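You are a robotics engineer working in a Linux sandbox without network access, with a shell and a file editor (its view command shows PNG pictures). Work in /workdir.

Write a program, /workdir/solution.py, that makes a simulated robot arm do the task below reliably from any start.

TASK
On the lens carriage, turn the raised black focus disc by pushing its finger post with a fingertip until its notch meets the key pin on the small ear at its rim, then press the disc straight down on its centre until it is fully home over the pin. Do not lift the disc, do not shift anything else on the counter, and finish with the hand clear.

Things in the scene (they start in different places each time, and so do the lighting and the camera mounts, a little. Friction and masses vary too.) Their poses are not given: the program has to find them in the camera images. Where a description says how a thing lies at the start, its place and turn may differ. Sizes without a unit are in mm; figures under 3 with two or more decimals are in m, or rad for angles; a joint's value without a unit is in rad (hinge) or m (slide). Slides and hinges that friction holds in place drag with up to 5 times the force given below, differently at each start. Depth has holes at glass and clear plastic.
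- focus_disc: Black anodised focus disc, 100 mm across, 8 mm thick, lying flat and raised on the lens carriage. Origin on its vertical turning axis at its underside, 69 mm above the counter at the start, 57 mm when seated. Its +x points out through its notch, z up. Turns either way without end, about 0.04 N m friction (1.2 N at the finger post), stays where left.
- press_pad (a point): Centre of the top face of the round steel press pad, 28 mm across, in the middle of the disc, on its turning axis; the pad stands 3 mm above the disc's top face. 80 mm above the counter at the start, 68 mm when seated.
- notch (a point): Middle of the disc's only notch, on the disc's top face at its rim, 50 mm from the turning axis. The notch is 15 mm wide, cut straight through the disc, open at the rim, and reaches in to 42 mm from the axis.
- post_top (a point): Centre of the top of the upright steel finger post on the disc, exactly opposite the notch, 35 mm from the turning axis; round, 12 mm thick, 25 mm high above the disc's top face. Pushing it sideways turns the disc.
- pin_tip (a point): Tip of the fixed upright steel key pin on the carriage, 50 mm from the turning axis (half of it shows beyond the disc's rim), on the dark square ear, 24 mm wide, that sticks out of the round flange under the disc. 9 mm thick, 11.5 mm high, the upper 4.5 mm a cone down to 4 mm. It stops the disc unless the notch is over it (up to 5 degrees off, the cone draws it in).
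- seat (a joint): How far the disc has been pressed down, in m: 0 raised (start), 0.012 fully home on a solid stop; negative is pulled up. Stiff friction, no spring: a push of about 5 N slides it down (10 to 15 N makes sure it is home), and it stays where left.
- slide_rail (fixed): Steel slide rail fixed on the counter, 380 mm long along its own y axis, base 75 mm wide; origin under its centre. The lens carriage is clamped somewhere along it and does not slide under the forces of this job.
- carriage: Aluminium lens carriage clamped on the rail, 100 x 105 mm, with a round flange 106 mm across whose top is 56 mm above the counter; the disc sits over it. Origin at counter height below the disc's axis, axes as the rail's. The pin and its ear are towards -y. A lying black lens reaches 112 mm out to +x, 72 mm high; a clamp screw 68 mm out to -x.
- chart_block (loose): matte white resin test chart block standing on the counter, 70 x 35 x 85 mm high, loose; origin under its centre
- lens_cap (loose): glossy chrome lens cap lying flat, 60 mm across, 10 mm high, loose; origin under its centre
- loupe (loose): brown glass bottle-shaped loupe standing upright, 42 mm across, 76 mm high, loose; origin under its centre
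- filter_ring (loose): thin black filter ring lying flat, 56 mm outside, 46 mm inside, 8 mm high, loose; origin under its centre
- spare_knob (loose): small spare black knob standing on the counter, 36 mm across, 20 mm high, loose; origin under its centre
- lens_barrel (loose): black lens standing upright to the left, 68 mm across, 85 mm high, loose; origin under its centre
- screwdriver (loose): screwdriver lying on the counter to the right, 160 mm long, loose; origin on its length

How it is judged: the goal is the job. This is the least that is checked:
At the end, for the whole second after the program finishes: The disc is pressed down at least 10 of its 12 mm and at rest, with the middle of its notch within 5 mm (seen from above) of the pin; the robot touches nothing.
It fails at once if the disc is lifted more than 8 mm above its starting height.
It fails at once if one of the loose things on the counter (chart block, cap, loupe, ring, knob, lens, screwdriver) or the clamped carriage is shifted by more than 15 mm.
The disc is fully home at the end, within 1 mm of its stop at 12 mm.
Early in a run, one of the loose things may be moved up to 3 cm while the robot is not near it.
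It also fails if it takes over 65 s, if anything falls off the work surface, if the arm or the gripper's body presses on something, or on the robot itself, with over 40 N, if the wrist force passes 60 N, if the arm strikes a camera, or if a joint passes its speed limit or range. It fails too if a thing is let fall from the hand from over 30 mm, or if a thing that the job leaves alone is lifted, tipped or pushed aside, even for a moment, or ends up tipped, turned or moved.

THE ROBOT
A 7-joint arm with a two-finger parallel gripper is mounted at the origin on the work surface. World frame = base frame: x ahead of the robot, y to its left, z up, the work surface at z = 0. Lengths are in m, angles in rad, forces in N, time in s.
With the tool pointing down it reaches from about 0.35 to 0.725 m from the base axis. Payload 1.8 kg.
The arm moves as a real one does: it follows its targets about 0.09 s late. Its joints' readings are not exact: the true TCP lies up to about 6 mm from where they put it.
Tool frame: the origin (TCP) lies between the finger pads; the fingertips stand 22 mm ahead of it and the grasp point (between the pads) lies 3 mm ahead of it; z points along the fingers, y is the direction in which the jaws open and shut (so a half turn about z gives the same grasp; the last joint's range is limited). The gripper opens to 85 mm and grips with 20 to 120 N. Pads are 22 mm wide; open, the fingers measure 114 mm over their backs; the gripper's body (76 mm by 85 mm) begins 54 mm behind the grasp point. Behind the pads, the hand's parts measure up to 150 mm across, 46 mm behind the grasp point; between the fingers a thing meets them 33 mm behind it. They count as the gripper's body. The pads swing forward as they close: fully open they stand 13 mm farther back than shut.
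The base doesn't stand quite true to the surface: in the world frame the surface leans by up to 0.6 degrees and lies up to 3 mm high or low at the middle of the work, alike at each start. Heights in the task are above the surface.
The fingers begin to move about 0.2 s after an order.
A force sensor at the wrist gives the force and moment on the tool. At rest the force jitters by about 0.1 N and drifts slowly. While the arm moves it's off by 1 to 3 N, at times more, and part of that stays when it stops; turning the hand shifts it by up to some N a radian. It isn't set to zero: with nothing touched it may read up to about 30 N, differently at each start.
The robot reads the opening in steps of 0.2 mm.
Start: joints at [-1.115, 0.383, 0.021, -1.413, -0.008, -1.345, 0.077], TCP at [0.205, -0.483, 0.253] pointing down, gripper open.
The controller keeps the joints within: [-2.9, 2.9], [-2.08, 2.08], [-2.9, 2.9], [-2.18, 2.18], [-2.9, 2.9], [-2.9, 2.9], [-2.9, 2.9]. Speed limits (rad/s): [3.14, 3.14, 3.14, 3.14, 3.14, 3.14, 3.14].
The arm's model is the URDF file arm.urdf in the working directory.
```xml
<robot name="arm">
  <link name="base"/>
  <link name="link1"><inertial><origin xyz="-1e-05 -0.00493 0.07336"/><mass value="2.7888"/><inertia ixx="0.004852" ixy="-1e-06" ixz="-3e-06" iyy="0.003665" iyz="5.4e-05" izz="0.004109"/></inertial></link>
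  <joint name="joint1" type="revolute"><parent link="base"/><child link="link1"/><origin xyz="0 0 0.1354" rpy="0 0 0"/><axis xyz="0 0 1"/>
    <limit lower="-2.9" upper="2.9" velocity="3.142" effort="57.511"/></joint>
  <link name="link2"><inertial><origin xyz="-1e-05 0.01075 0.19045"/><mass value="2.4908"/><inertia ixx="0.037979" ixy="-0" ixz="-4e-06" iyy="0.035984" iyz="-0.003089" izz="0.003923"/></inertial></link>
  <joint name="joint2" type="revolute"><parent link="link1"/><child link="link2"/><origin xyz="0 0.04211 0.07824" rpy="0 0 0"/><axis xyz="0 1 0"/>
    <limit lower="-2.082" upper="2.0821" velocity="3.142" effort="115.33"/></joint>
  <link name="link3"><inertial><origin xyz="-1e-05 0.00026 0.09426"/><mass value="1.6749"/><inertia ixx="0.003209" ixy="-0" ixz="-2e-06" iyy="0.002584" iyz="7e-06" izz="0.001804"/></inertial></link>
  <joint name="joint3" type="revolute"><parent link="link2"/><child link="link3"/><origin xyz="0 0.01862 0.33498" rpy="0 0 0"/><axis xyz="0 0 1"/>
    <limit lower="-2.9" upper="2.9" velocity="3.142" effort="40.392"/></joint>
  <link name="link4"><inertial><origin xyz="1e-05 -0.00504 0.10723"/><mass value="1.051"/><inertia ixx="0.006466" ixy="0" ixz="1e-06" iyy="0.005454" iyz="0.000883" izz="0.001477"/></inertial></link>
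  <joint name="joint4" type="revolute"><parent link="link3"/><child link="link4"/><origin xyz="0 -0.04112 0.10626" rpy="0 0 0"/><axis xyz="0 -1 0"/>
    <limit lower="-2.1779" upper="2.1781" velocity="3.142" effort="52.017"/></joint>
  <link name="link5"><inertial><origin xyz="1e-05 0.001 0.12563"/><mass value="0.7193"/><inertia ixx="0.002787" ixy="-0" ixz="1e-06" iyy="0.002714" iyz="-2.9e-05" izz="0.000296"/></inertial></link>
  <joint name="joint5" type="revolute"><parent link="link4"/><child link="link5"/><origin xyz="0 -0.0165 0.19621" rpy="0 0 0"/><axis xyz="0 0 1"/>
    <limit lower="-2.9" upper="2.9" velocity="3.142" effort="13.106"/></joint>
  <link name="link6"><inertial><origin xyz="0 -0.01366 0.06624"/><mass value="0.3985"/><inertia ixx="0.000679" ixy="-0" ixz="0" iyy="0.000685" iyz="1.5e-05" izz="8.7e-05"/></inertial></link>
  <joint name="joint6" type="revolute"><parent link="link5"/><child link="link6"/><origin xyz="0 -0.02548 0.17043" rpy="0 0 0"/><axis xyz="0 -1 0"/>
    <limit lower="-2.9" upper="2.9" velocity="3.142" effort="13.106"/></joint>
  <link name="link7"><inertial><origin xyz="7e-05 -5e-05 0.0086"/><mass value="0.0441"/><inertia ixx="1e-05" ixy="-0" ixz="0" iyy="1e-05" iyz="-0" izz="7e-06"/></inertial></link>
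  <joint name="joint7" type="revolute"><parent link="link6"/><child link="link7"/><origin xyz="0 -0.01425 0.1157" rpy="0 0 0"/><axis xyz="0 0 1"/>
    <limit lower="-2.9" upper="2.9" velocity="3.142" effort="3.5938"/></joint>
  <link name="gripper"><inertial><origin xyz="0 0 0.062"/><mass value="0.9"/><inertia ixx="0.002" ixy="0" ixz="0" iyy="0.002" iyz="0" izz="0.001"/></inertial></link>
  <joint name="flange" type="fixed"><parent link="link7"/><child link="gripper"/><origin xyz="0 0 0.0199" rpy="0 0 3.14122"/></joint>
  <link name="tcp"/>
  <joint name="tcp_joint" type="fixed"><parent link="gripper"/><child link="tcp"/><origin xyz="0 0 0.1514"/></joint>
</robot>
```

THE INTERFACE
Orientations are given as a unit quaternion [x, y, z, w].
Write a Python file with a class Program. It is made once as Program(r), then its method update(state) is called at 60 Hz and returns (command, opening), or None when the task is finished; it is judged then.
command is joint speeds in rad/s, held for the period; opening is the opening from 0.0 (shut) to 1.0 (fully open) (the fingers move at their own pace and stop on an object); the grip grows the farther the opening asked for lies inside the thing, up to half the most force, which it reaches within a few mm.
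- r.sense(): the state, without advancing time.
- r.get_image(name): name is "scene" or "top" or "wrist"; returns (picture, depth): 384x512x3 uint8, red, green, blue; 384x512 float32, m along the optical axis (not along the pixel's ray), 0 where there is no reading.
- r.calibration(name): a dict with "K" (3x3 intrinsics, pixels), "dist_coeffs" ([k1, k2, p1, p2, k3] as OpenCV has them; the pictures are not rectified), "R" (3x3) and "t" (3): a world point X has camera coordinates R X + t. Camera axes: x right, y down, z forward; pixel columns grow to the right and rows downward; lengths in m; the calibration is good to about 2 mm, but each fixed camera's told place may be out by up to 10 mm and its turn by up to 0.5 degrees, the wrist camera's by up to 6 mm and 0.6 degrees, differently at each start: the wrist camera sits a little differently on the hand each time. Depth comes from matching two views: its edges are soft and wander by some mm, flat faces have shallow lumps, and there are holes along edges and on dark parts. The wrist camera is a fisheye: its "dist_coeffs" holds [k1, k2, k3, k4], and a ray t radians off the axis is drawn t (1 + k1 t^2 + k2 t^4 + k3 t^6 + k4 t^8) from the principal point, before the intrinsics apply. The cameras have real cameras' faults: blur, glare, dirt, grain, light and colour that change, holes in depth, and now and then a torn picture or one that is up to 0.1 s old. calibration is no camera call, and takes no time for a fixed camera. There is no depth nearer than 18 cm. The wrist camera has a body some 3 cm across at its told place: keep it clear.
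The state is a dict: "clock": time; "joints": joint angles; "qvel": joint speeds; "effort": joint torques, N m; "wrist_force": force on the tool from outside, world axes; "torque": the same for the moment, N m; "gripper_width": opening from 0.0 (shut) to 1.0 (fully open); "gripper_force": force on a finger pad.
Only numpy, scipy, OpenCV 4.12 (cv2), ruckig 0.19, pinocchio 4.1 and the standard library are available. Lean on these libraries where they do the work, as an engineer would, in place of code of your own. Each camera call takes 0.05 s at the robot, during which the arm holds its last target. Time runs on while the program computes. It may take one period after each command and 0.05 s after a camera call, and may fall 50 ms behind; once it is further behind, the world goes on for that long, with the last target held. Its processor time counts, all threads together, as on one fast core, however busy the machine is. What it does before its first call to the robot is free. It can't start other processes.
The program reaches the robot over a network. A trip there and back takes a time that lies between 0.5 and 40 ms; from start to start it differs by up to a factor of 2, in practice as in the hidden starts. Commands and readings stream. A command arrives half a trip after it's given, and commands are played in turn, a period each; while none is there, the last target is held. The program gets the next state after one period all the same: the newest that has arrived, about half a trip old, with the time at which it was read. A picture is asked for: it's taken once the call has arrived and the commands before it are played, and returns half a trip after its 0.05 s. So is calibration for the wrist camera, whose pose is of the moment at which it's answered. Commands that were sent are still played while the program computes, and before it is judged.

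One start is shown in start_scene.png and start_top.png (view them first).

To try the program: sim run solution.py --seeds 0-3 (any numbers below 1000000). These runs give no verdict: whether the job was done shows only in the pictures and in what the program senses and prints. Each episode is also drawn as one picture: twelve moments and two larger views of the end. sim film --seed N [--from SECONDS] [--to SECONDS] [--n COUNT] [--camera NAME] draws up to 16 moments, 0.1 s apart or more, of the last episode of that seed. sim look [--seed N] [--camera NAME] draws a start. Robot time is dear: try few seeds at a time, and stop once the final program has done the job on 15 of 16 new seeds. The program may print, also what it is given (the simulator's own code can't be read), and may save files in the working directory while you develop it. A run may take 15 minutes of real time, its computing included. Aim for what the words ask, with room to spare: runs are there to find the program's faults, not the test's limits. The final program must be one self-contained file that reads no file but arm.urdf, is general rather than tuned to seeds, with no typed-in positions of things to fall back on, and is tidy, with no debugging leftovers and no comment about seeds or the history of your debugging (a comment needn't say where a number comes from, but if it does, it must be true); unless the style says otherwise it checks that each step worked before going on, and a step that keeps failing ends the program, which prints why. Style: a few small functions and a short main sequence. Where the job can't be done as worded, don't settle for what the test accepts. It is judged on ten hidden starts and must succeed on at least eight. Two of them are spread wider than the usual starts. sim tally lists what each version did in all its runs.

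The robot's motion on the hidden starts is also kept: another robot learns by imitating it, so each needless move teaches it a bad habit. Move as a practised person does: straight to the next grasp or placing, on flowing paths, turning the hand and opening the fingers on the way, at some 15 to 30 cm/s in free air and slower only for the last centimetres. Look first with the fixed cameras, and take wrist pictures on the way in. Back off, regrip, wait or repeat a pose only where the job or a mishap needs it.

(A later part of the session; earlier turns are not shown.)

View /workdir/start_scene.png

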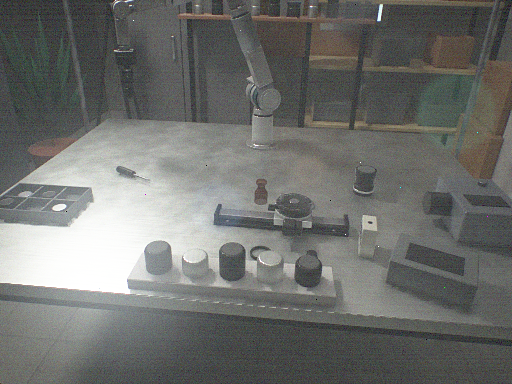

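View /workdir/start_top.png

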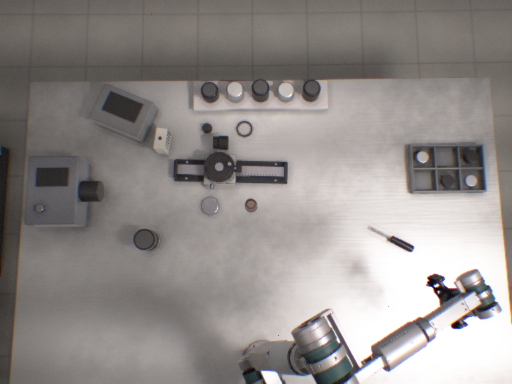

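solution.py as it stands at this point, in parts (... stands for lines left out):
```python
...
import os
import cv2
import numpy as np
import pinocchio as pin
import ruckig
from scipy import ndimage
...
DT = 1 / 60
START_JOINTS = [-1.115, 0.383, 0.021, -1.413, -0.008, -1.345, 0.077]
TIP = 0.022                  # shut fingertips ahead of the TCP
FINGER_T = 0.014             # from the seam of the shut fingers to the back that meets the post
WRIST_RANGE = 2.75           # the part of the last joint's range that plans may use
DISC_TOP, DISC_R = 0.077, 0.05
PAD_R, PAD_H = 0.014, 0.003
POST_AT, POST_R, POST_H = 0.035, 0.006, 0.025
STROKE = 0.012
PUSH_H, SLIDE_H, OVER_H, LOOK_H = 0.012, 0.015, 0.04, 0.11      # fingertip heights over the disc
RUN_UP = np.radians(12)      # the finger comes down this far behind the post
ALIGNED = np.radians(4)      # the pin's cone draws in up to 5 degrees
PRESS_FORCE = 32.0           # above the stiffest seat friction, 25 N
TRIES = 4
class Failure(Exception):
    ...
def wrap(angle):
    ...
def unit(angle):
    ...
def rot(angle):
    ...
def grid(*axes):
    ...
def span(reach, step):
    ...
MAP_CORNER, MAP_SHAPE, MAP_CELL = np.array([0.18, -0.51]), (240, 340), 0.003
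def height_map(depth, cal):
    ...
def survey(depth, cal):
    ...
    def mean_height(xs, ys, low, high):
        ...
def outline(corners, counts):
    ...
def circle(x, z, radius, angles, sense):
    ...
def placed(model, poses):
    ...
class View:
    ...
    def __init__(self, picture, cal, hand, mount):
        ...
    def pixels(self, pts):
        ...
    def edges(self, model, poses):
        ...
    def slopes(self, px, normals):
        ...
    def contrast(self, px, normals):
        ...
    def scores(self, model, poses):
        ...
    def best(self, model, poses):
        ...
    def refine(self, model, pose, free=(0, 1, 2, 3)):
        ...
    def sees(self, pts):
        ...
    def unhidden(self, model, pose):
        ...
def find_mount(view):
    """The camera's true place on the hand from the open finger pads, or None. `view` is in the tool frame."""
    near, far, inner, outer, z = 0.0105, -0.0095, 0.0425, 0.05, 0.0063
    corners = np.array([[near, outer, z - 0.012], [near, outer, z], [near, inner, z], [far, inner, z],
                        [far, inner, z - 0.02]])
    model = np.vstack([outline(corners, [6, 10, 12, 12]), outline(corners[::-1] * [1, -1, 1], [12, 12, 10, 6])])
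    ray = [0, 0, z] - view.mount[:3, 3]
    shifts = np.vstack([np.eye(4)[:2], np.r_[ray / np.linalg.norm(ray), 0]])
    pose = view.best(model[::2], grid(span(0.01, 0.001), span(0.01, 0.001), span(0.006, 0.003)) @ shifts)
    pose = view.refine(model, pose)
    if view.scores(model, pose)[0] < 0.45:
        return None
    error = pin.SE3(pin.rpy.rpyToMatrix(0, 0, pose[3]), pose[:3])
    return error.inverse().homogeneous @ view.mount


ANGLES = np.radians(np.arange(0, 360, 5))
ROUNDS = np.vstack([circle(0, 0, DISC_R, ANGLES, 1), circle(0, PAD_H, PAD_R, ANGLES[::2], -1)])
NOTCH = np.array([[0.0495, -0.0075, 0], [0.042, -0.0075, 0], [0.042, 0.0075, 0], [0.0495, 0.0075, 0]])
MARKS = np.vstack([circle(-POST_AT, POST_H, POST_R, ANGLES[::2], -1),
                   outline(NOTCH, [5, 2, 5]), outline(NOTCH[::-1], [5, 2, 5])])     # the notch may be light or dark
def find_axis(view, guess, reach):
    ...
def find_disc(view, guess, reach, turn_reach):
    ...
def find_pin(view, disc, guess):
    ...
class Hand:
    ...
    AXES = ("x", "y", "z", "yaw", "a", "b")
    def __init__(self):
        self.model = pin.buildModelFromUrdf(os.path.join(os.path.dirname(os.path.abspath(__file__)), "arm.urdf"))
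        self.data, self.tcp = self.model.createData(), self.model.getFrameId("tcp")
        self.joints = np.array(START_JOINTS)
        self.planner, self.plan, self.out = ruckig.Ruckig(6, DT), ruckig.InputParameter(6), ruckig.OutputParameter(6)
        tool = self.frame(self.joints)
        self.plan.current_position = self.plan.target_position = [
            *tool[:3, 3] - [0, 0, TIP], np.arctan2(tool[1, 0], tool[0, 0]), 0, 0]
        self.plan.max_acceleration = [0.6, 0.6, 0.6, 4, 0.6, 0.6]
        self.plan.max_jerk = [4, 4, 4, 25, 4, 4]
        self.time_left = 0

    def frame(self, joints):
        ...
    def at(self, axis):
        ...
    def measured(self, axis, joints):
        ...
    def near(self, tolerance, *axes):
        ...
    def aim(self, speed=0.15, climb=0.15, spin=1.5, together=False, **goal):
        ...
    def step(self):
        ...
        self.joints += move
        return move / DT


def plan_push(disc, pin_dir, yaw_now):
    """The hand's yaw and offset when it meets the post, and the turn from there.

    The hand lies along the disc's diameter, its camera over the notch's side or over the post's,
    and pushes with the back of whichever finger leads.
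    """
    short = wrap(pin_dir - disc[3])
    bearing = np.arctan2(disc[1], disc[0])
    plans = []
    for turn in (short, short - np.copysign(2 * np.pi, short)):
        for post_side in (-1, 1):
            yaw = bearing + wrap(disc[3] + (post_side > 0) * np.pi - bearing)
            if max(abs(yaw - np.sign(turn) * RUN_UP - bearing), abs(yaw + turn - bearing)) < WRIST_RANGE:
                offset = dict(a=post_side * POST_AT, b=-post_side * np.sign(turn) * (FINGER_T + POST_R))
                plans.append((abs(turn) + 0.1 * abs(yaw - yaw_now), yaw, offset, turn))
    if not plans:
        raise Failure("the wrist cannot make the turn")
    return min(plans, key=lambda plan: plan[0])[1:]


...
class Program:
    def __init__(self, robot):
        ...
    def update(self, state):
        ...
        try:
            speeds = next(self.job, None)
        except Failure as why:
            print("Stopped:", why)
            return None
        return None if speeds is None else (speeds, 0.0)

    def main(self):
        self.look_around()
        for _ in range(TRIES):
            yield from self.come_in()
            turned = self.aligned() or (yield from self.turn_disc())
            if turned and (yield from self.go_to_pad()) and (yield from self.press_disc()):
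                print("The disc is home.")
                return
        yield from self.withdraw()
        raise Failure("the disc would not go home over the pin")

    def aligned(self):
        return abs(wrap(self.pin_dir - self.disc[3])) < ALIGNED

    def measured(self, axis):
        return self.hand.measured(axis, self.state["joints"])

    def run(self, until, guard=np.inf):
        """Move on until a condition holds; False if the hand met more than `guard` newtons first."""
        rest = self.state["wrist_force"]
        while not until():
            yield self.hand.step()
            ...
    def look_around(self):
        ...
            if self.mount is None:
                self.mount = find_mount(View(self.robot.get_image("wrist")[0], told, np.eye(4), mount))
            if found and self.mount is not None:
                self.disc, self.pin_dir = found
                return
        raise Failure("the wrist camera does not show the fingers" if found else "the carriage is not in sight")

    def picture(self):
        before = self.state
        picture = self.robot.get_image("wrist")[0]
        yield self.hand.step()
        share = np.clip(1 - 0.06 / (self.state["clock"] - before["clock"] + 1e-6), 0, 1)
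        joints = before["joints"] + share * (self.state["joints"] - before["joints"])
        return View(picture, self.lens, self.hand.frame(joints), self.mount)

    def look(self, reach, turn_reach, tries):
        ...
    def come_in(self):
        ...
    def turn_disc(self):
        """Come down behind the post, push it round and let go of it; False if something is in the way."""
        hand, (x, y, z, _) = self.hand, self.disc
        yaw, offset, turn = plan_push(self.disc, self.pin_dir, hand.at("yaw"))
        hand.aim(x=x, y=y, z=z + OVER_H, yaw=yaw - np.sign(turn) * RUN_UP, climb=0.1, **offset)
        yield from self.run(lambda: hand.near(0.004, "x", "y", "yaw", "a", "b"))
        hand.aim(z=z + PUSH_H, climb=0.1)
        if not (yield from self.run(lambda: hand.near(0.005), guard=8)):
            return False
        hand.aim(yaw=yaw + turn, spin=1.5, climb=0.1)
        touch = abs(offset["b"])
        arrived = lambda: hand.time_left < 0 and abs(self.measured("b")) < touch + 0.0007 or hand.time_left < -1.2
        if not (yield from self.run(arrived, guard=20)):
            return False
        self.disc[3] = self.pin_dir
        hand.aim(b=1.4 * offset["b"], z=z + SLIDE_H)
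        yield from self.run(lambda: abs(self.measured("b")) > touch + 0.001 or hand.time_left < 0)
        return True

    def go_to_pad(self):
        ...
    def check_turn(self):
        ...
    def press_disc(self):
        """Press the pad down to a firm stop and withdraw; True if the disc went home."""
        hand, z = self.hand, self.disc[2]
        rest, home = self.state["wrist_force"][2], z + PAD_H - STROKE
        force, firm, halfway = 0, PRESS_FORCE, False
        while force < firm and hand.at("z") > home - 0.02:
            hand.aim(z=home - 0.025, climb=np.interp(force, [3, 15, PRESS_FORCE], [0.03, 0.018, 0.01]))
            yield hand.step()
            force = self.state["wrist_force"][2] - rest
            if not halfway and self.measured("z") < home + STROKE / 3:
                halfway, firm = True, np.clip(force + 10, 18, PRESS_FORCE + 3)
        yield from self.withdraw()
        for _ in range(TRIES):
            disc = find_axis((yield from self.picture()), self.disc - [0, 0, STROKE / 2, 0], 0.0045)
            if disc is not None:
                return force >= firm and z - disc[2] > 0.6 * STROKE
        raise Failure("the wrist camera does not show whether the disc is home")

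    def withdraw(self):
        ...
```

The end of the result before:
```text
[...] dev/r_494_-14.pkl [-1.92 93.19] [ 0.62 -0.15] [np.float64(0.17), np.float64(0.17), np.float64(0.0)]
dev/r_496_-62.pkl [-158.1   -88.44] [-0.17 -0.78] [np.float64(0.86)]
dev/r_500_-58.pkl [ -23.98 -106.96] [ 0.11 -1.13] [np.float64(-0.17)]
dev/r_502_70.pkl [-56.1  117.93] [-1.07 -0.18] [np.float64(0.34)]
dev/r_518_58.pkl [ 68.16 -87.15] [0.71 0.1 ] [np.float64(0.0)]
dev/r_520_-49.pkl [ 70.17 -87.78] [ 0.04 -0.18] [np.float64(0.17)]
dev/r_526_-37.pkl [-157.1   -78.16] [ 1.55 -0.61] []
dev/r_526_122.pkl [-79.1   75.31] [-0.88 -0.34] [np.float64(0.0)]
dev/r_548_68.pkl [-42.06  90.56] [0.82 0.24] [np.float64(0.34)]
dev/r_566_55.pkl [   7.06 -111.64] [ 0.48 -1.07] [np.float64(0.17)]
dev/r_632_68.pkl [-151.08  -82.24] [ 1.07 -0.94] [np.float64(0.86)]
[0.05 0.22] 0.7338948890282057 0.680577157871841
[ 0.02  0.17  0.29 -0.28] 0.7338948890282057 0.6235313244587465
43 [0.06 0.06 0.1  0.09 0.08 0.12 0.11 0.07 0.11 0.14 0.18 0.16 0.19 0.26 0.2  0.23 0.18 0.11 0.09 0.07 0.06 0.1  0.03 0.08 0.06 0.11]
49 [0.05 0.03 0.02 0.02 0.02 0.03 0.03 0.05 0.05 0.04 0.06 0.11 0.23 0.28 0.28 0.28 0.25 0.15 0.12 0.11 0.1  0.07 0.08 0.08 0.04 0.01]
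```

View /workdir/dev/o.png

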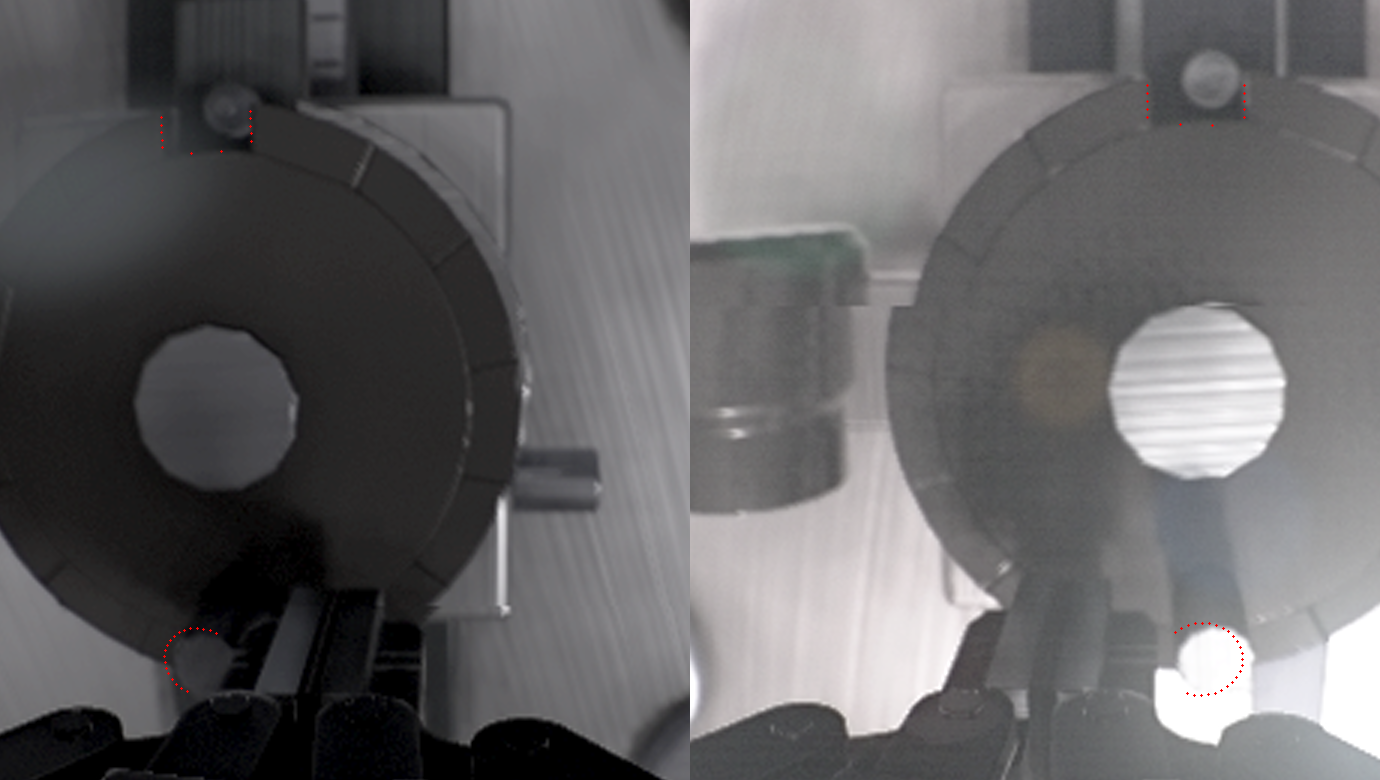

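```bash
cd /workdir; python3 - <<'E'
s=open('solution.py').read()
def rep(a,b,n=1):
    global s
    assert s.count(a)==n,a
    s=s.replace(a,b)
i=s.index("    def main(self)");j=s.index("    def aligned")
s=s[:i]+'''    def main(self):
        self.look_around()
        for _ in range(TRIES):
            yield from self.come_in()
            if not self.aligned() and not (yield from self.turn_disc()):
                print("The finger met something on its way round.")
            elif not (yield from self.go_to_pad()):
                print("The notch is not over the pin yet.")
            elif not (yield from self.press_disc()):
                print("The disc stopped short of home.")
            else:
                print("The disc is home.")
                return
        yield from self.withdraw()
        raise Failure(f"the disc is not home after {TRIES} tries")

'''+s[j:]
rep('''    def picture(self):
''','''    def picture(self):
        """A wrist view, with the hand's pose interpolated to about when the picture was taken."""
''')
rep('''        arrived = lambda: hand.time_left < 0 and abs(self.measured("b")) < touch + 0.0007 or hand.time_left < -1.2
        if not (yield from self.run(arrived, guard=20)):
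            return False
''','''        if not (yield from self.run(lambda: hand.time_left < 0, guard=20)):
            return False
        yield from self.run(lambda: abs(self.measured("b")) < touch + 0.0007 or hand.time_left < -1.2)
''')
rep('''        self.time_left = 0
''','''        self.time_left = 0          # until the path's end; negative once it has passed
''')
rep('''halfway = 0, PRESS_FORCE, False''','''sliding = 0, PRESS_FORCE, False''')
rep('''            if not halfway and self.measured("z") < home + STROKE / 3:
                halfway, firm = True,''','''            if not sliding and self.measured("z") < home + STROKE / 3:      # past the cone: this is the seat's friction
                sliding, firm = True,''')
rep("near, far, inner, outer, z = 0.0105, -0.0095, 0.0425, 0.05, 0.0063","near, far, inner, outer, z = 0.0105, -0.0095, 0.0425, 0.05, 0.0063      # an open pad's visible edges")
rep("""The hand lies along the disc's diameter, its camera over the notch's side or over the post's,
    and pushes with the back of whichever finger leads.""","""The hand lies along the post's radius, with its camera inward or outward as the wrist's range
    allows, and pushes with the back of whichever finger leads.""")
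open('solution.py','w').write(s)
E
cat solution.py; awk 'length>120' solution.py
```

```text
"""Turn the focus disc by its finger post until the notch meets the key pin, then press it home.

The top camera's depth gives the carriage roughly. Edge models fitted to wrist pictures give the
disc and the rail exactly. The shut fingers push the post round with the flat of one fingertip
while the hand turns with the disc, then slide in to the centre and press.

A pose is [x, y, z, turn]: for the disc, the centre of its top face and the direction of its notch.
"""
import os

import cv2
import numpy as np
import pinocchio as pin
import ruckig
from scipy import ndimage

cv2.setNumThreads(1)

DT = 1 / 60
START_JOINTS = [-1.115, 0.383, 0.021, -1.413, -0.008, -1.345, 0.077]
TIP = 0.022                  # shut fingertips ahead of the TCP
FINGER_T = 0.014             # from the seam of the shut fingers to the back that meets the post
WRIST_RANGE = 2.75           # the part of the last joint's range that plans may use

DISC_TOP, DISC_R = 0.077, 0.05
PAD_R, PAD_H = 0.014, 0.003
POST_AT, POST_R, POST_H = 0.035, 0.006, 0.025
STROKE = 0.012

PUSH_H, SLIDE_H, OVER_H, LOOK_H = 0.012, 0.015, 0.04, 0.11      # fingertip heights over the disc
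RUN_UP = np.radians(12)      # the finger comes down this far behind the post
ALIGNED = np.radians(4)      # the pin's cone draws in up to 5 degrees
PRESS_FORCE = 32.0           # above the stiffest seat friction, 25 N
TRIES = 4


class Failure(Exception):
    """A step did not work and cannot be put right."""


def wrap(angle):
    return (angle + np.pi) % (2 * np.pi) - np.pi


def unit(angle):
    return np.stack([np.cos(angle), np.sin(angle)], -1)


def rot(angle):
    return np.stack([unit(angle), unit(angle + np.pi / 2)], -1)


def grid(*axes):
    return np.stack(np.meshgrid(*axes, indexing="ij"), -1).reshape(-1, len(axes))


def span(reach, step):
    return np.arange(-reach, reach + step / 2, step)


# ---------------------------------------------------------------- fixed cameras

MAP_CORNER, MAP_SHAPE, MAP_CELL = np.array([0.18, -0.51]), (240, 340), 0.003


def height_map(depth, cal):
    """Heights over the counter on a grid across the arm's reach; NaN where there is no depth."""
    v, u = np.nonzero(depth)
    rays = cv2.undistortPoints(np.c_[u, v].astype(np.float32)[:, None], cal["K"], cal["dist_coeffs"])
    pts = (np.c_[rays[:, 0], np.ones(len(u))] * depth[v, u, None] - cal["t"]) @ cal["R"]
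    cell = np.floor((pts[:, :2] - MAP_CORNER) / MAP_CELL).astype(int)
    keep = ((cell >= 0) & (cell < MAP_SHAPE)).all(1) & (abs(pts[:, 2]) < 0.13)
    z, plane = pts[keep, 2], np.c_[pts[keep, :2], np.ones(keep.sum())]
    height = z - np.median(z)
    for tolerance in (0.012, 0.005):
        flat = np.flatnonzero(abs(height) < tolerance)[::5]
        height = z - plane @ np.linalg.lstsq(plane[flat], z[flat], rcond=None)[0]
    index = np.ravel_multi_index(cell[keep].T, MAP_SHAPE)
    total, count = (cv2.GaussianBlur(np.bincount(index, w, np.prod(MAP_SHAPE)).reshape(MAP_SHAPE)
                                     .astype(np.float32), (0, 0), 0.8) for w in (height, None))
    return total / np.where(count > 0.1, count, np.nan)


def survey(depth, cal):
    """Rough pose of the disc and direction of the pin from its axis, or None."""
    heights = height_map(depth, cal)
    level = np.nan_to_num(np.clip(1 - abs(heights - DISC_TOP) / 0.02, 0, 1), nan=0.4)
    radius = np.hypot(*np.mgrid[-22:23, -22:23]) * MAP_CELL
    inside, ring = radius < 0.048, (radius > 0.052) & (radius < 0.066)
    match = cv2.filter2D(level, -1, inside / inside.sum() - ring / ring.sum())
    centre = MAP_CORNER + MAP_CELL * (np.array(np.unravel_index(match.argmax(), MAP_SHAPE)) + 0.5)
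    turns = np.radians(np.arange(360))

    def mean_height(xs, ys, low, high):
        cells = ((centre - MAP_CORNER)[:, None] + rot(turns) @ grid(xs, ys).T) / MAP_CELL - 0.5
        h = ndimage.map_coordinates(heights, cells.swapaxes(0, 1), order=1, cval=np.nan)
        return np.nan_to_num(np.clip(h, low, high), nan=low).mean(1)

    along = np.r_[-0.28:-0.07:0.01, 0.08:0.29:0.01]
    rail = (mean_height(span(0.03, 0.01), along, 0, 0.02)
            - mean_height([-0.055, -0.047, 0.047, 0.055], along, 0, 0.02))
    lens = mean_height(0.09 + span(0.015, 0.005), span(0.015, 0.005), 0, 0.07)
    post = mean_height(span(0.003, 0.003) - POST_AT, span(0.003, 0.003), DISC_TOP, DISC_TOP + POST_H)
    carriage = np.argmax(rail + 0.1 * lens)
    if match.max() < 0.48 or rail[carriage] < 0.004:
        return None
    return np.r_[centre, DISC_TOP, turns[post.argmax()]], turns[carriage] - np.pi / 2


# ---------------------------------------------------------------- wrist camera
# An edge model has rows [point, tangent]. Seen from the camera, the brighter side is expected on
# the tangent's right.

def outline(corners, counts):
    sides = zip(np.array(corners[:-1]), np.array(corners[1:]), counts)
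    return np.vstack([np.c_[np.linspace(a, b, n + 2)[1:-1], np.tile((b - a) / np.linalg.norm(b - a), (n, 1))]
                      for a, b, n in sides])


def circle(x, z, radius, angles, sense):
    zero = np.zeros(len(angles))
    return np.c_[[x, 0] + radius * unit(angles), z + zero, sense * unit(angles + np.pi / 2), zero]


def placed(model, poses):
    """The model's points and tangents at each of the poses."""
    poses = np.atleast_2d(poses)
    turn = np.tile(np.eye(3), (len(poses), 1, 1))
    turn[:, :2, :2] = rot(-poses[:, 3])
    return model[:, :3] @ turn + poses[:, None, :3], model[:, 3:] @ turn


class View:
    """A wrist picture taken with the hand at `hand` and the camera at `mount` on it (both 4x4)."""

    def __init__(self, picture, cal, hand, mount):
        self.cal, self.hand, self.mount, self.camera = cal, hand, mount, hand @ mount
        grey = cv2.GaussianBlur(cv2.cvtColor(picture.astype(np.float32), cv2.COLOR_RGB2GRAY), (0, 0), 0.9)
        light = 8 * (cv2.blur(grey, (15, 15)) + 5)
        self.gradient = cv2.merge([cv2.Sobel(grey, -1, 1, 0) / light, cv2.Sobel(grey, -1, 0, 1) / light])

    def pixels(self, pts):
        p = ((pts - self.camera[:3, 3]) @ self.camera[:3, :3]).reshape(-1, 1, 3)
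        px = cv2.fisheye.distortPoints(p[..., :2] / p[..., 2:], self.cal["K"], self.cal["dist_coeffs"])
        return px.reshape(*pts.shape[:-1], 2)

    def edges(self, model, poses):
        """Pixels and normals of the model's edges at each of the poses."""
        pts, tangents = placed(model, poses)
        px = self.pixels(pts)
        step = self.pixels(pts + 5e-4 * tangents) - px
        return px, step[..., ::-1] * [-1, 1] / np.hypot(step[..., :1], step[..., 1:])

    def slopes(self, px, normals):
        g = cv2.remap(self.gradient, px.astype(np.float32), None, cv2.INTER_LINEAR)
        return (g[..., 0] * normals[..., 0] + g[..., 1] * normals[..., 1],
                g[..., 0] * normals[..., 1] - g[..., 1] * normals[..., 0])

    def contrast(self, px, normals):
        across, along = self.slopes(px, normals)
        return np.maximum(np.maximum(across, -0.3 * across) - abs(along), 0)

    def scores(self, model, poses):
        """How well the model's edges show at each of the poses, from 0 to 1."""
        contrast = self.contrast(*self.edges(model, poses))
        return (contrast / (contrast + 0.04)).mean(1)

    def best(self, model, poses):
        return poses[self.scores(model, poses).argmax()]

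    def refine(self, model, pose, free=(0, 1, 2, 3)):
        """Robust least-squares fit of the free coordinates of the pose to the nearest edges."""
        steps = np.diag([1e-3, 1e-3, 1e-3, 0.02])[list(free)]
        for reach in (3, 2, 1.5):
            px, normals = self.edges(model, np.vstack([pose, pose + steps]))
            jac = ((px[1:] - px[0]) * normals[0]).sum(-1).T
            offsets, normal = span(reach, 0.25), normals[0, :, None]
            profile = self.contrast(px[0, :, None] + offsets[:, None] * normal, normal)
            peak = profile.max(1)
            crest = np.maximum(profile - 0.7 * peak[:, None], 0) + 1e-9
            miss = crest @ offsets / crest.sum(1)
            trust = peak / (peak + 0.04) * (abs(offsets[profile.argmax(1)]) < reach)
            move = np.zeros(len(steps))
            for scale in (2, 1, 0.5, 0.5):
                weighted = jac.T * trust / (1 + ((miss - jac @ move) / scale) ** 2)
                move = np.linalg.solve(weighted @ jac + 0.05 * np.eye(len(steps)), weighted @ miss)
            pose = pose + move @ steps
        return pose

    def sees(self, pts):
        """Which points the shut hand does not hide, from its outline in the fingers' near side plane."""
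        eye = self.mount[:3, 3]
        ray = (pts - self.hand[:3, 3]) @ self.hand[:3, :3] - eye
        hit = eye + ray * (0.011 - eye[0]) / np.minimum(ray[..., :1], -1e-6)
        return hit[..., 2] > np.interp(abs(hit[..., 1]), [0.009, 0.0095, 0.015, 0.016], [0.025, 0.013, 0.013, -0.018])

    def unhidden(self, model, pose):
        return model[self.sees(placed(model, pose)[0][0])]


def find_mount(view):
    """The camera's true place on the hand from the open finger pads, or None. `view` is in the tool frame."""
    near, far, inner, outer, z = 0.0105, -0.0095, 0.0425, 0.05, 0.0063      # an open pad's visible edges
    corners = np.array([[near, outer, z - 0.012], [near, outer, z], [near, inner, z], [far, inner, z],
                        [far, inner, z - 0.02]])
    model = np.vstack([outline(corners, [6, 10, 12, 12]), outline(corners[::-1] * [1, -1, 1], [12, 12, 10, 6])])
    ray = [0, 0, z] - view.mount[:3, 3]
    shifts = np.vstack([np.eye(4)[:2], np.r_[ray / np.linalg.norm(ray), 0]])
    pose = view.best(model[::2], grid(span(0.01, 0.001), span(0.01, 0.001), span(0.006, 0.003)) @ shifts)
    pose = view.refine(model, pose)
    if view.scores(model, pose)[0] < 0.45:
        return None
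    error = pin.SE3(pin.rpy.rpyToMatrix(0, 0, pose[3]), pose[:3])
    return error.inverse().homogeneous @ view.mount


ANGLES = np.radians(np.arange(0, 360, 5))
ROUNDS = np.vstack([circle(0, 0, DISC_R, ANGLES, 1), circle(0, PAD_H, PAD_R, ANGLES[::2], -1)])
NOTCH = np.array([[0.0495, -0.0075, 0], [0.042, -0.0075, 0], [0.042, 0.0075, 0], [0.0495, 0.0075, 0]])
MARKS = np.vstack([circle(-POST_AT, POST_H, POST_R, ANGLES[::2], -1),
                   outline(NOTCH, [5, 2, 5]), outline(NOTCH[::-1], [5, 2, 5])])     # the notch may be light or dark


def find_axis(view, guess, reach):
    """The guessed pose moved onto the disc's rim and pad, or None."""
    wide, near = span(reach, 0.0015), span(0.0015, 0.0015)
    pose = view.best(view.unhidden(ROUNDS, guess)[::2], guess + grid(wide, wide, [0], [0]))
    rounds = view.unhidden(ROUNDS, pose)
    pose = view.best(rounds, pose + grid(near, near, span(0.012, 0.003), [0]))
    pose = view.refine(rounds, pose, free=(0, 1, 2))
    return pose if view.scores(rounds, pose)[0] > 0.4 else None


def find_disc(view, guess, reach, turn_reach):
    """The disc's whole pose within the given reaches of a guess, or None."""
    pose = find_axis(view, guess, reach)
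    if pose is None:
        return None
    marks = MARKS if turn_reach >= np.pi else view.unhidden(MARKS, pose)
    pose = view.best(marks, pose + grid([0], [0], [0], span(turn_reach, 0.02)))
    marks = view.unhidden(MARKS, pose)
    pose = view.refine(np.vstack([view.unhidden(ROUNDS, pose), marks]), pose)
    return pose if len(marks) > 15 and view.scores(marks, pose)[0] > 0.3 else None


def find_pin(view, disc, guess):
    """Direction of the pin from the disc's axis: the one, near the guess, in which the rail's edges run."""
    across, turns = span(0.055, 0.0005), span(0.12, 0.003)
    sharpness = np.zeros(len(turns))
    for side in (-1, 1):
        along = side * np.arange(0.055, 0.18, 0.003)
        lines = grid(along, across, [-0.06], [1], [0], [0])
        pose = np.r_[disc[:3], guess]
        px, normals = view.edges(lines, pose)
        slope = view.slopes(px, normals)[0] * view.sees(placed(lines, pose)[0])
        slope = np.tanh(slope / 0.1).reshape(len(along), -1).astype(np.float32)
        for i, turn in enumerate(turns):
            shear = np.array([[1, turn * side * 0.003 / 0.0005, turn * along[0] / 0.0005], [0, 1, 0]])
            straightened = cv2.warpAffine(slope, shear, slope.shape[::-1], flags=cv2.INTER_LINEAR | cv2.WARP_INVERSE_MAP)
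            sharpness[i] += np.square(straightened.sum(0)).sum()
    peak = ndimage.gaussian_filter1d(sharpness, 1.5).argmax()
    return guess + turns[peak] if 0 < peak < len(turns) - 1 else None


# ---------------------------------------------------------------- motion

class Hand:
    """Steers the fingertips, pointing down, along jerk-limited paths.

    Its coordinates are a pivot (x, y), the tips' height z, the hand's yaw, and the tips' offset from
    the pivot along (a) and across (b) the hand. Changing yaw alone carries the tips round the pivot.
    """
    AXES = ("x", "y", "z", "yaw", "a", "b")

    def __init__(self):
        self.model = pin.buildModelFromUrdf(os.path.join(os.path.dirname(os.path.abspath(__file__)), "arm.urdf"))
        self.data, self.tcp = self.model.createData(), self.model.getFrameId("tcp")
        self.joints = np.array(START_JOINTS)
        self.planner, self.plan, self.out = ruckig.Ruckig(6, DT), ruckig.InputParameter(6), ruckig.OutputParameter(6)
        tool = self.frame(self.joints)
        self.plan.current_position = self.plan.target_position = [
            *tool[:3, 3] - [0, 0, TIP], np.arctan2(tool[1, 0], tool[0, 0]), 0, 0]
        self.plan.max_acceleration = [0.6, 0.6, 0.6, 4, 0.6, 0.6]
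        self.plan.max_jerk = [4, 4, 4, 25, 4, 4]
        self.time_left = 0          # until the path's end; negative once it has passed

    def frame(self, joints):
        pin.framesForwardKinematics(self.model, self.data, joints)
        return self.data.oMf[self.tcp].homogeneous.copy()

    def at(self, axis):
        return self.plan.current_position[self.AXES.index(axis)]

    def measured(self, axis, joints):
        """z, a or b as the joints' readings have it: the arm trails its path by some millimetres."""
        tips = self.frame(joints)[:3] @ [0, 0, TIP, 1]
        a, b = (tips[:2] - [self.at("x"), self.at("y")]) @ rot(self.at("yaw"))
        return dict(z=tips[2], a=a, b=b)[axis]

    def near(self, tolerance, *axes):
        gap = np.subtract(self.plan.target_position, self.plan.current_position) * [1, 1, 1, POST_AT, 1, 1]
        return all(abs(gap[self.AXES.index(axis)]) <= tolerance for axis in axes or self.AXES)

    def aim(self, speed=0.15, climb=0.15, spin=1.5, together=False, **goal):
        """Head for new coordinates; they arrive together or each as soon as it can."""
        self.plan.target_position = [goal.get(axis, old) for axis, old in zip(self.AXES, self.plan.target_position)]
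        self.plan.max_velocity = [speed, speed, climb, spin, speed, speed]
        self.plan.synchronization = ruckig.Synchronization.Phase if together else ruckig.Synchronization.No
        self.time_left = np.inf

    def step(self):
        """Joint speeds for the next period."""
        self.planner.update(self.plan, self.out)
        self.out.pass_to_input(self.plan)
        self.time_left = self.out.trajectory.duration - self.out.time
        x, y, z, yaw, *offset = self.out.new_position
        tool = self.frame(self.joints)
        jacobian = pin.computeFrameJacobian(self.model, self.data, self.joints, self.tcp, pin.LOCAL_WORLD_ALIGNED)
        error = np.r_[np.r_[[x, y] + rot(yaw) @ offset, z + TIP] - tool[:3, 3],
                      pin.log3(pin.rpy.rpyToMatrix(np.pi, 0, yaw) @ tool[:3, :3].T) * [0.1, 0.1, 1], 0]
        move = np.linalg.solve(np.vstack([jacobian, np.eye(7)[2]]), error)      # the elbow does not swivel
        move /= max(1, abs(move).max() / (2.6 * DT))
        self.joints += move
        return move / DT


def plan_push(disc, pin_dir, yaw_now):
    """The hand's yaw and offset when it meets the post, and the turn from there.

    The hand lies along the post's radius, with its camera inward or outward as the wrist's range
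    allows, and pushes with the back of whichever finger leads.
    """
    short = wrap(pin_dir - disc[3])
    bearing = np.arctan2(disc[1], disc[0])
    plans = []
    for turn in (short, short - np.copysign(2 * np.pi, short)):
        for post_side in (-1, 1):
            yaw = bearing + wrap(disc[3] + (post_side > 0) * np.pi - bearing)
            if max(abs(yaw - np.sign(turn) * RUN_UP - bearing), abs(yaw + turn - bearing)) < WRIST_RANGE:
                offset = dict(a=post_side * POST_AT, b=-post_side * np.sign(turn) * (FINGER_T + POST_R))
                plans.append((abs(turn) + 0.1 * abs(yaw - yaw_now), yaw, offset, turn))
    if not plans:
        raise Failure("the wrist cannot make the turn")
    return min(plans, key=lambda plan: plan[0])[1:]


# ---------------------------------------------------------------- the job

class Program:
    def __init__(self, robot):
        self.robot, self.hand, self.job = robot, Hand(), self.main()
        self.state = self.lens = self.mount = self.disc = self.pin_dir = None

    def update(self, state):
        self.state = state
        try:
            speeds = next(self.job, None)
        except Failure as why:
            print("Stopped:", why)
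            return None
        return None if speeds is None else (speeds, 0.0)

    def main(self):
        self.look_around()
        for _ in range(TRIES):
            yield from self.come_in()
            if not self.aligned() and not (yield from self.turn_disc()):
                print("The finger met something on its way round.")
            elif not (yield from self.go_to_pad()):
                print("The notch is not over the pin yet.")
            elif not (yield from self.press_disc()):
                print("The disc stopped short of home.")
            else:
                print("The disc is home.")
                return
        yield from self.withdraw()
        raise Failure(f"the disc is not home after {TRIES} tries")

    def aligned(self):
        return abs(wrap(self.pin_dir - self.disc[3])) < ALIGNED

    def measured(self, axis):
        return self.hand.measured(axis, self.state["joints"])

    def run(self, until, guard=np.inf):
        """Move on until a condition holds; False if the hand met more than `guard` newtons first."""
        rest = self.state["wrist_force"]
        while not until():
            yield self.hand.step()
            if np.linalg.norm(self.state["wrist_force"] - rest) > guard:
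                return False
        return True

    def look_around(self):
        """Before moving: find the carriage, and the wrist camera's place on the hand."""
        told = self.lens = self.robot.calibration("wrist")
        camera = pin.SE3(told["R"], told["t"]).inverse().homogeneous
        mount = np.linalg.inv(self.hand.frame(self.robot.sense()["joints"])) @ camera
        found = None
        for name in ("top", "top", "scene", "scene"):
            found = found or survey(self.robot.get_image(name)[1], self.robot.calibration(name))
            if self.mount is None:
                self.mount = find_mount(View(self.robot.get_image("wrist")[0], told, np.eye(4), mount))
            if found and self.mount is not None:
                self.disc, self.pin_dir = found
                return
        raise Failure("the wrist camera does not show the fingers" if found else "the carriage is not in sight")

    def picture(self):
        """A wrist view, with the hand's pose interpolated to about when the picture was taken."""
        before = self.state
        picture = self.robot.get_image("wrist")[0]
        yield self.hand.step()
        share = np.clip(1 - 0.06 / (self.state["clock"] - before["clock"] + 1e-6), 0, 1)
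        joints = before["joints"] + share * (self.state["joints"] - before["joints"])
        return View(picture, self.lens, self.hand.frame(joints), self.mount)

    def look(self, reach, turn_reach, tries):
        """The disc's pose and the pin's direction from a wrist picture, or None."""
        for attempt in range(tries):
            for _ in range(6 if attempt else 0):
                yield self.hand.step()
            view = yield from self.picture()
            disc = find_disc(view, self.disc, reach, turn_reach)
            yield self.hand.step()
            pin_dir = None if disc is None else find_pin(view, disc, self.pin_dir)
            if pin_dir is not None:
                return disc, pin_dir
        return None

    def come_in(self):
        """Swing in over the disc, and look at it on the way down."""
        hand, (x, y, z, _) = self.hand, self.disc
        hand.aim(z=max(hand.at("z"), z + LOOK_H), yaw=hand.at("yaw"))
        yield from self.run(lambda: hand.at("z") > z + OVER_H)
        yaw, offset, turn = plan_push(self.disc, self.pin_dir, hand.at("yaw"))
        hand.aim(x=x, y=y, z=z + LOOK_H, yaw=yaw - np.sign(turn) * RUN_UP, a=min(offset["a"], 0.01), b=offset["b"],
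                 speed=0.24, spin=1.8, together=True)
        yield from self.run(lambda: hand.time_left < 0.3)
        hand.aim(z=z + OVER_H + 0.005, speed=0.24, spin=1.8, climb=0.07)
        yield from self.run(lambda: hand.at("z") < z + LOOK_H - 0.028)
        seen = yield from self.look(0.033, np.pi, TRIES)
        if seen is None:
            raise Failure("the wrist camera does not show the disc and the rail")
        self.disc, self.pin_dir = seen

    def turn_disc(self):
        """Come down behind the post, push it round and let go of it; False if something is in the way."""
        hand, (x, y, z, _) = self.hand, self.disc
        yaw, offset, turn = plan_push(self.disc, self.pin_dir, hand.at("yaw"))
        hand.aim(x=x, y=y, z=z + OVER_H, yaw=yaw - np.sign(turn) * RUN_UP, climb=0.1, **offset)
        yield from self.run(lambda: hand.near(0.004, "x", "y", "yaw", "a", "b"))
        hand.aim(z=z + PUSH_H, climb=0.1)
        if not (yield from self.run(lambda: hand.near(0.005), guard=8)):
            return False
        hand.aim(yaw=yaw + turn, spin=1.5, climb=0.1)
        touch = abs(offset["b"])
        if not (yield from self.run(lambda: hand.time_left < 0, guard=20)):
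            return False
        yield from self.run(lambda: abs(self.measured("b")) < touch + 0.0007 or hand.time_left < -1.2)
        self.disc[3] = self.pin_dir
        hand.aim(b=1.4 * offset["b"], z=z + SLIDE_H)
        yield from self.run(lambda: abs(self.measured("b")) > touch + 0.001 or hand.time_left < 0)
        return True

    def go_to_pad(self):
        """Slide in past the post to the centre, looking on the way; False if the notch is seen off the pin."""
        hand, (x, y, z, _) = self.hand, self.disc
        checked = False
        if hand.at("a") < 0:                        # the post is about to pass behind the fingers
            yield from self.run(lambda: hand.near(1e-4, "b"))
            checked = yield from self.check_turn()
        if self.aligned():
            hand.aim(a=0, speed=0.12)
            yield from self.run(lambda: abs(hand.at("a")) < 0.02)
            hand.aim(x=x, y=y, z=z + SLIDE_H, b=0, speed=0.12, climb=0.1)
            yield from self.run(lambda: hand.time_left < 0.05)
            if not checked:
                yield from self.check_turn()
        return self.aligned()

    def check_turn(self):
        """Measure the disc's turn and height anew. False if the picture does not tell; the press then will."""
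        seen = yield from self.look(0.006, 0.25, 1)
        if seen is not None:
            self.disc[2:], self.pin_dir = seen[0][2:], seen[1]
        return seen is not None

    def press_disc(self):
        """Press the pad down to a firm stop and withdraw; True if the disc went home."""
        hand, z = self.hand, self.disc[2]
        rest, home = self.state["wrist_force"][2], z + PAD_H - STROKE
        force, firm, sliding = 0, PRESS_FORCE, False
        while force < firm and hand.at("z") > home - 0.02:
            hand.aim(z=home - 0.025, climb=np.interp(force, [3, 15, PRESS_FORCE], [0.03, 0.018, 0.01]))
            yield hand.step()
            force = self.state["wrist_force"][2] - rest
            if not sliding and self.measured("z") < home + STROKE / 3:      # past the cone: this is the seat's friction
                sliding, firm = True, np.clip(force + 10, 18, PRESS_FORCE + 3)
        yield from self.withdraw()
        for _ in range(TRIES):
            disc = find_axis((yield from self.picture()), self.disc - [0, 0, STROKE / 2, 0], 0.0045)
            if disc is not None:
                return force >= firm and z - disc[2] > 0.6 * STROKE
        raise Failure("the wrist camera does not show whether the disc is home")

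    def withdraw(self):
        self.hand.aim(z=self.disc[2] + 0.08, yaw=self.hand.at("yaw"))
        yield from self.run(lambda: self.hand.time_left < -0.1)
            straightened = cv2.warpAffine(slope, shear, slope.shape[::-1], flags=cv2.INTER_LINEAR | cv2.WARP_INVERSE_MAP)
```

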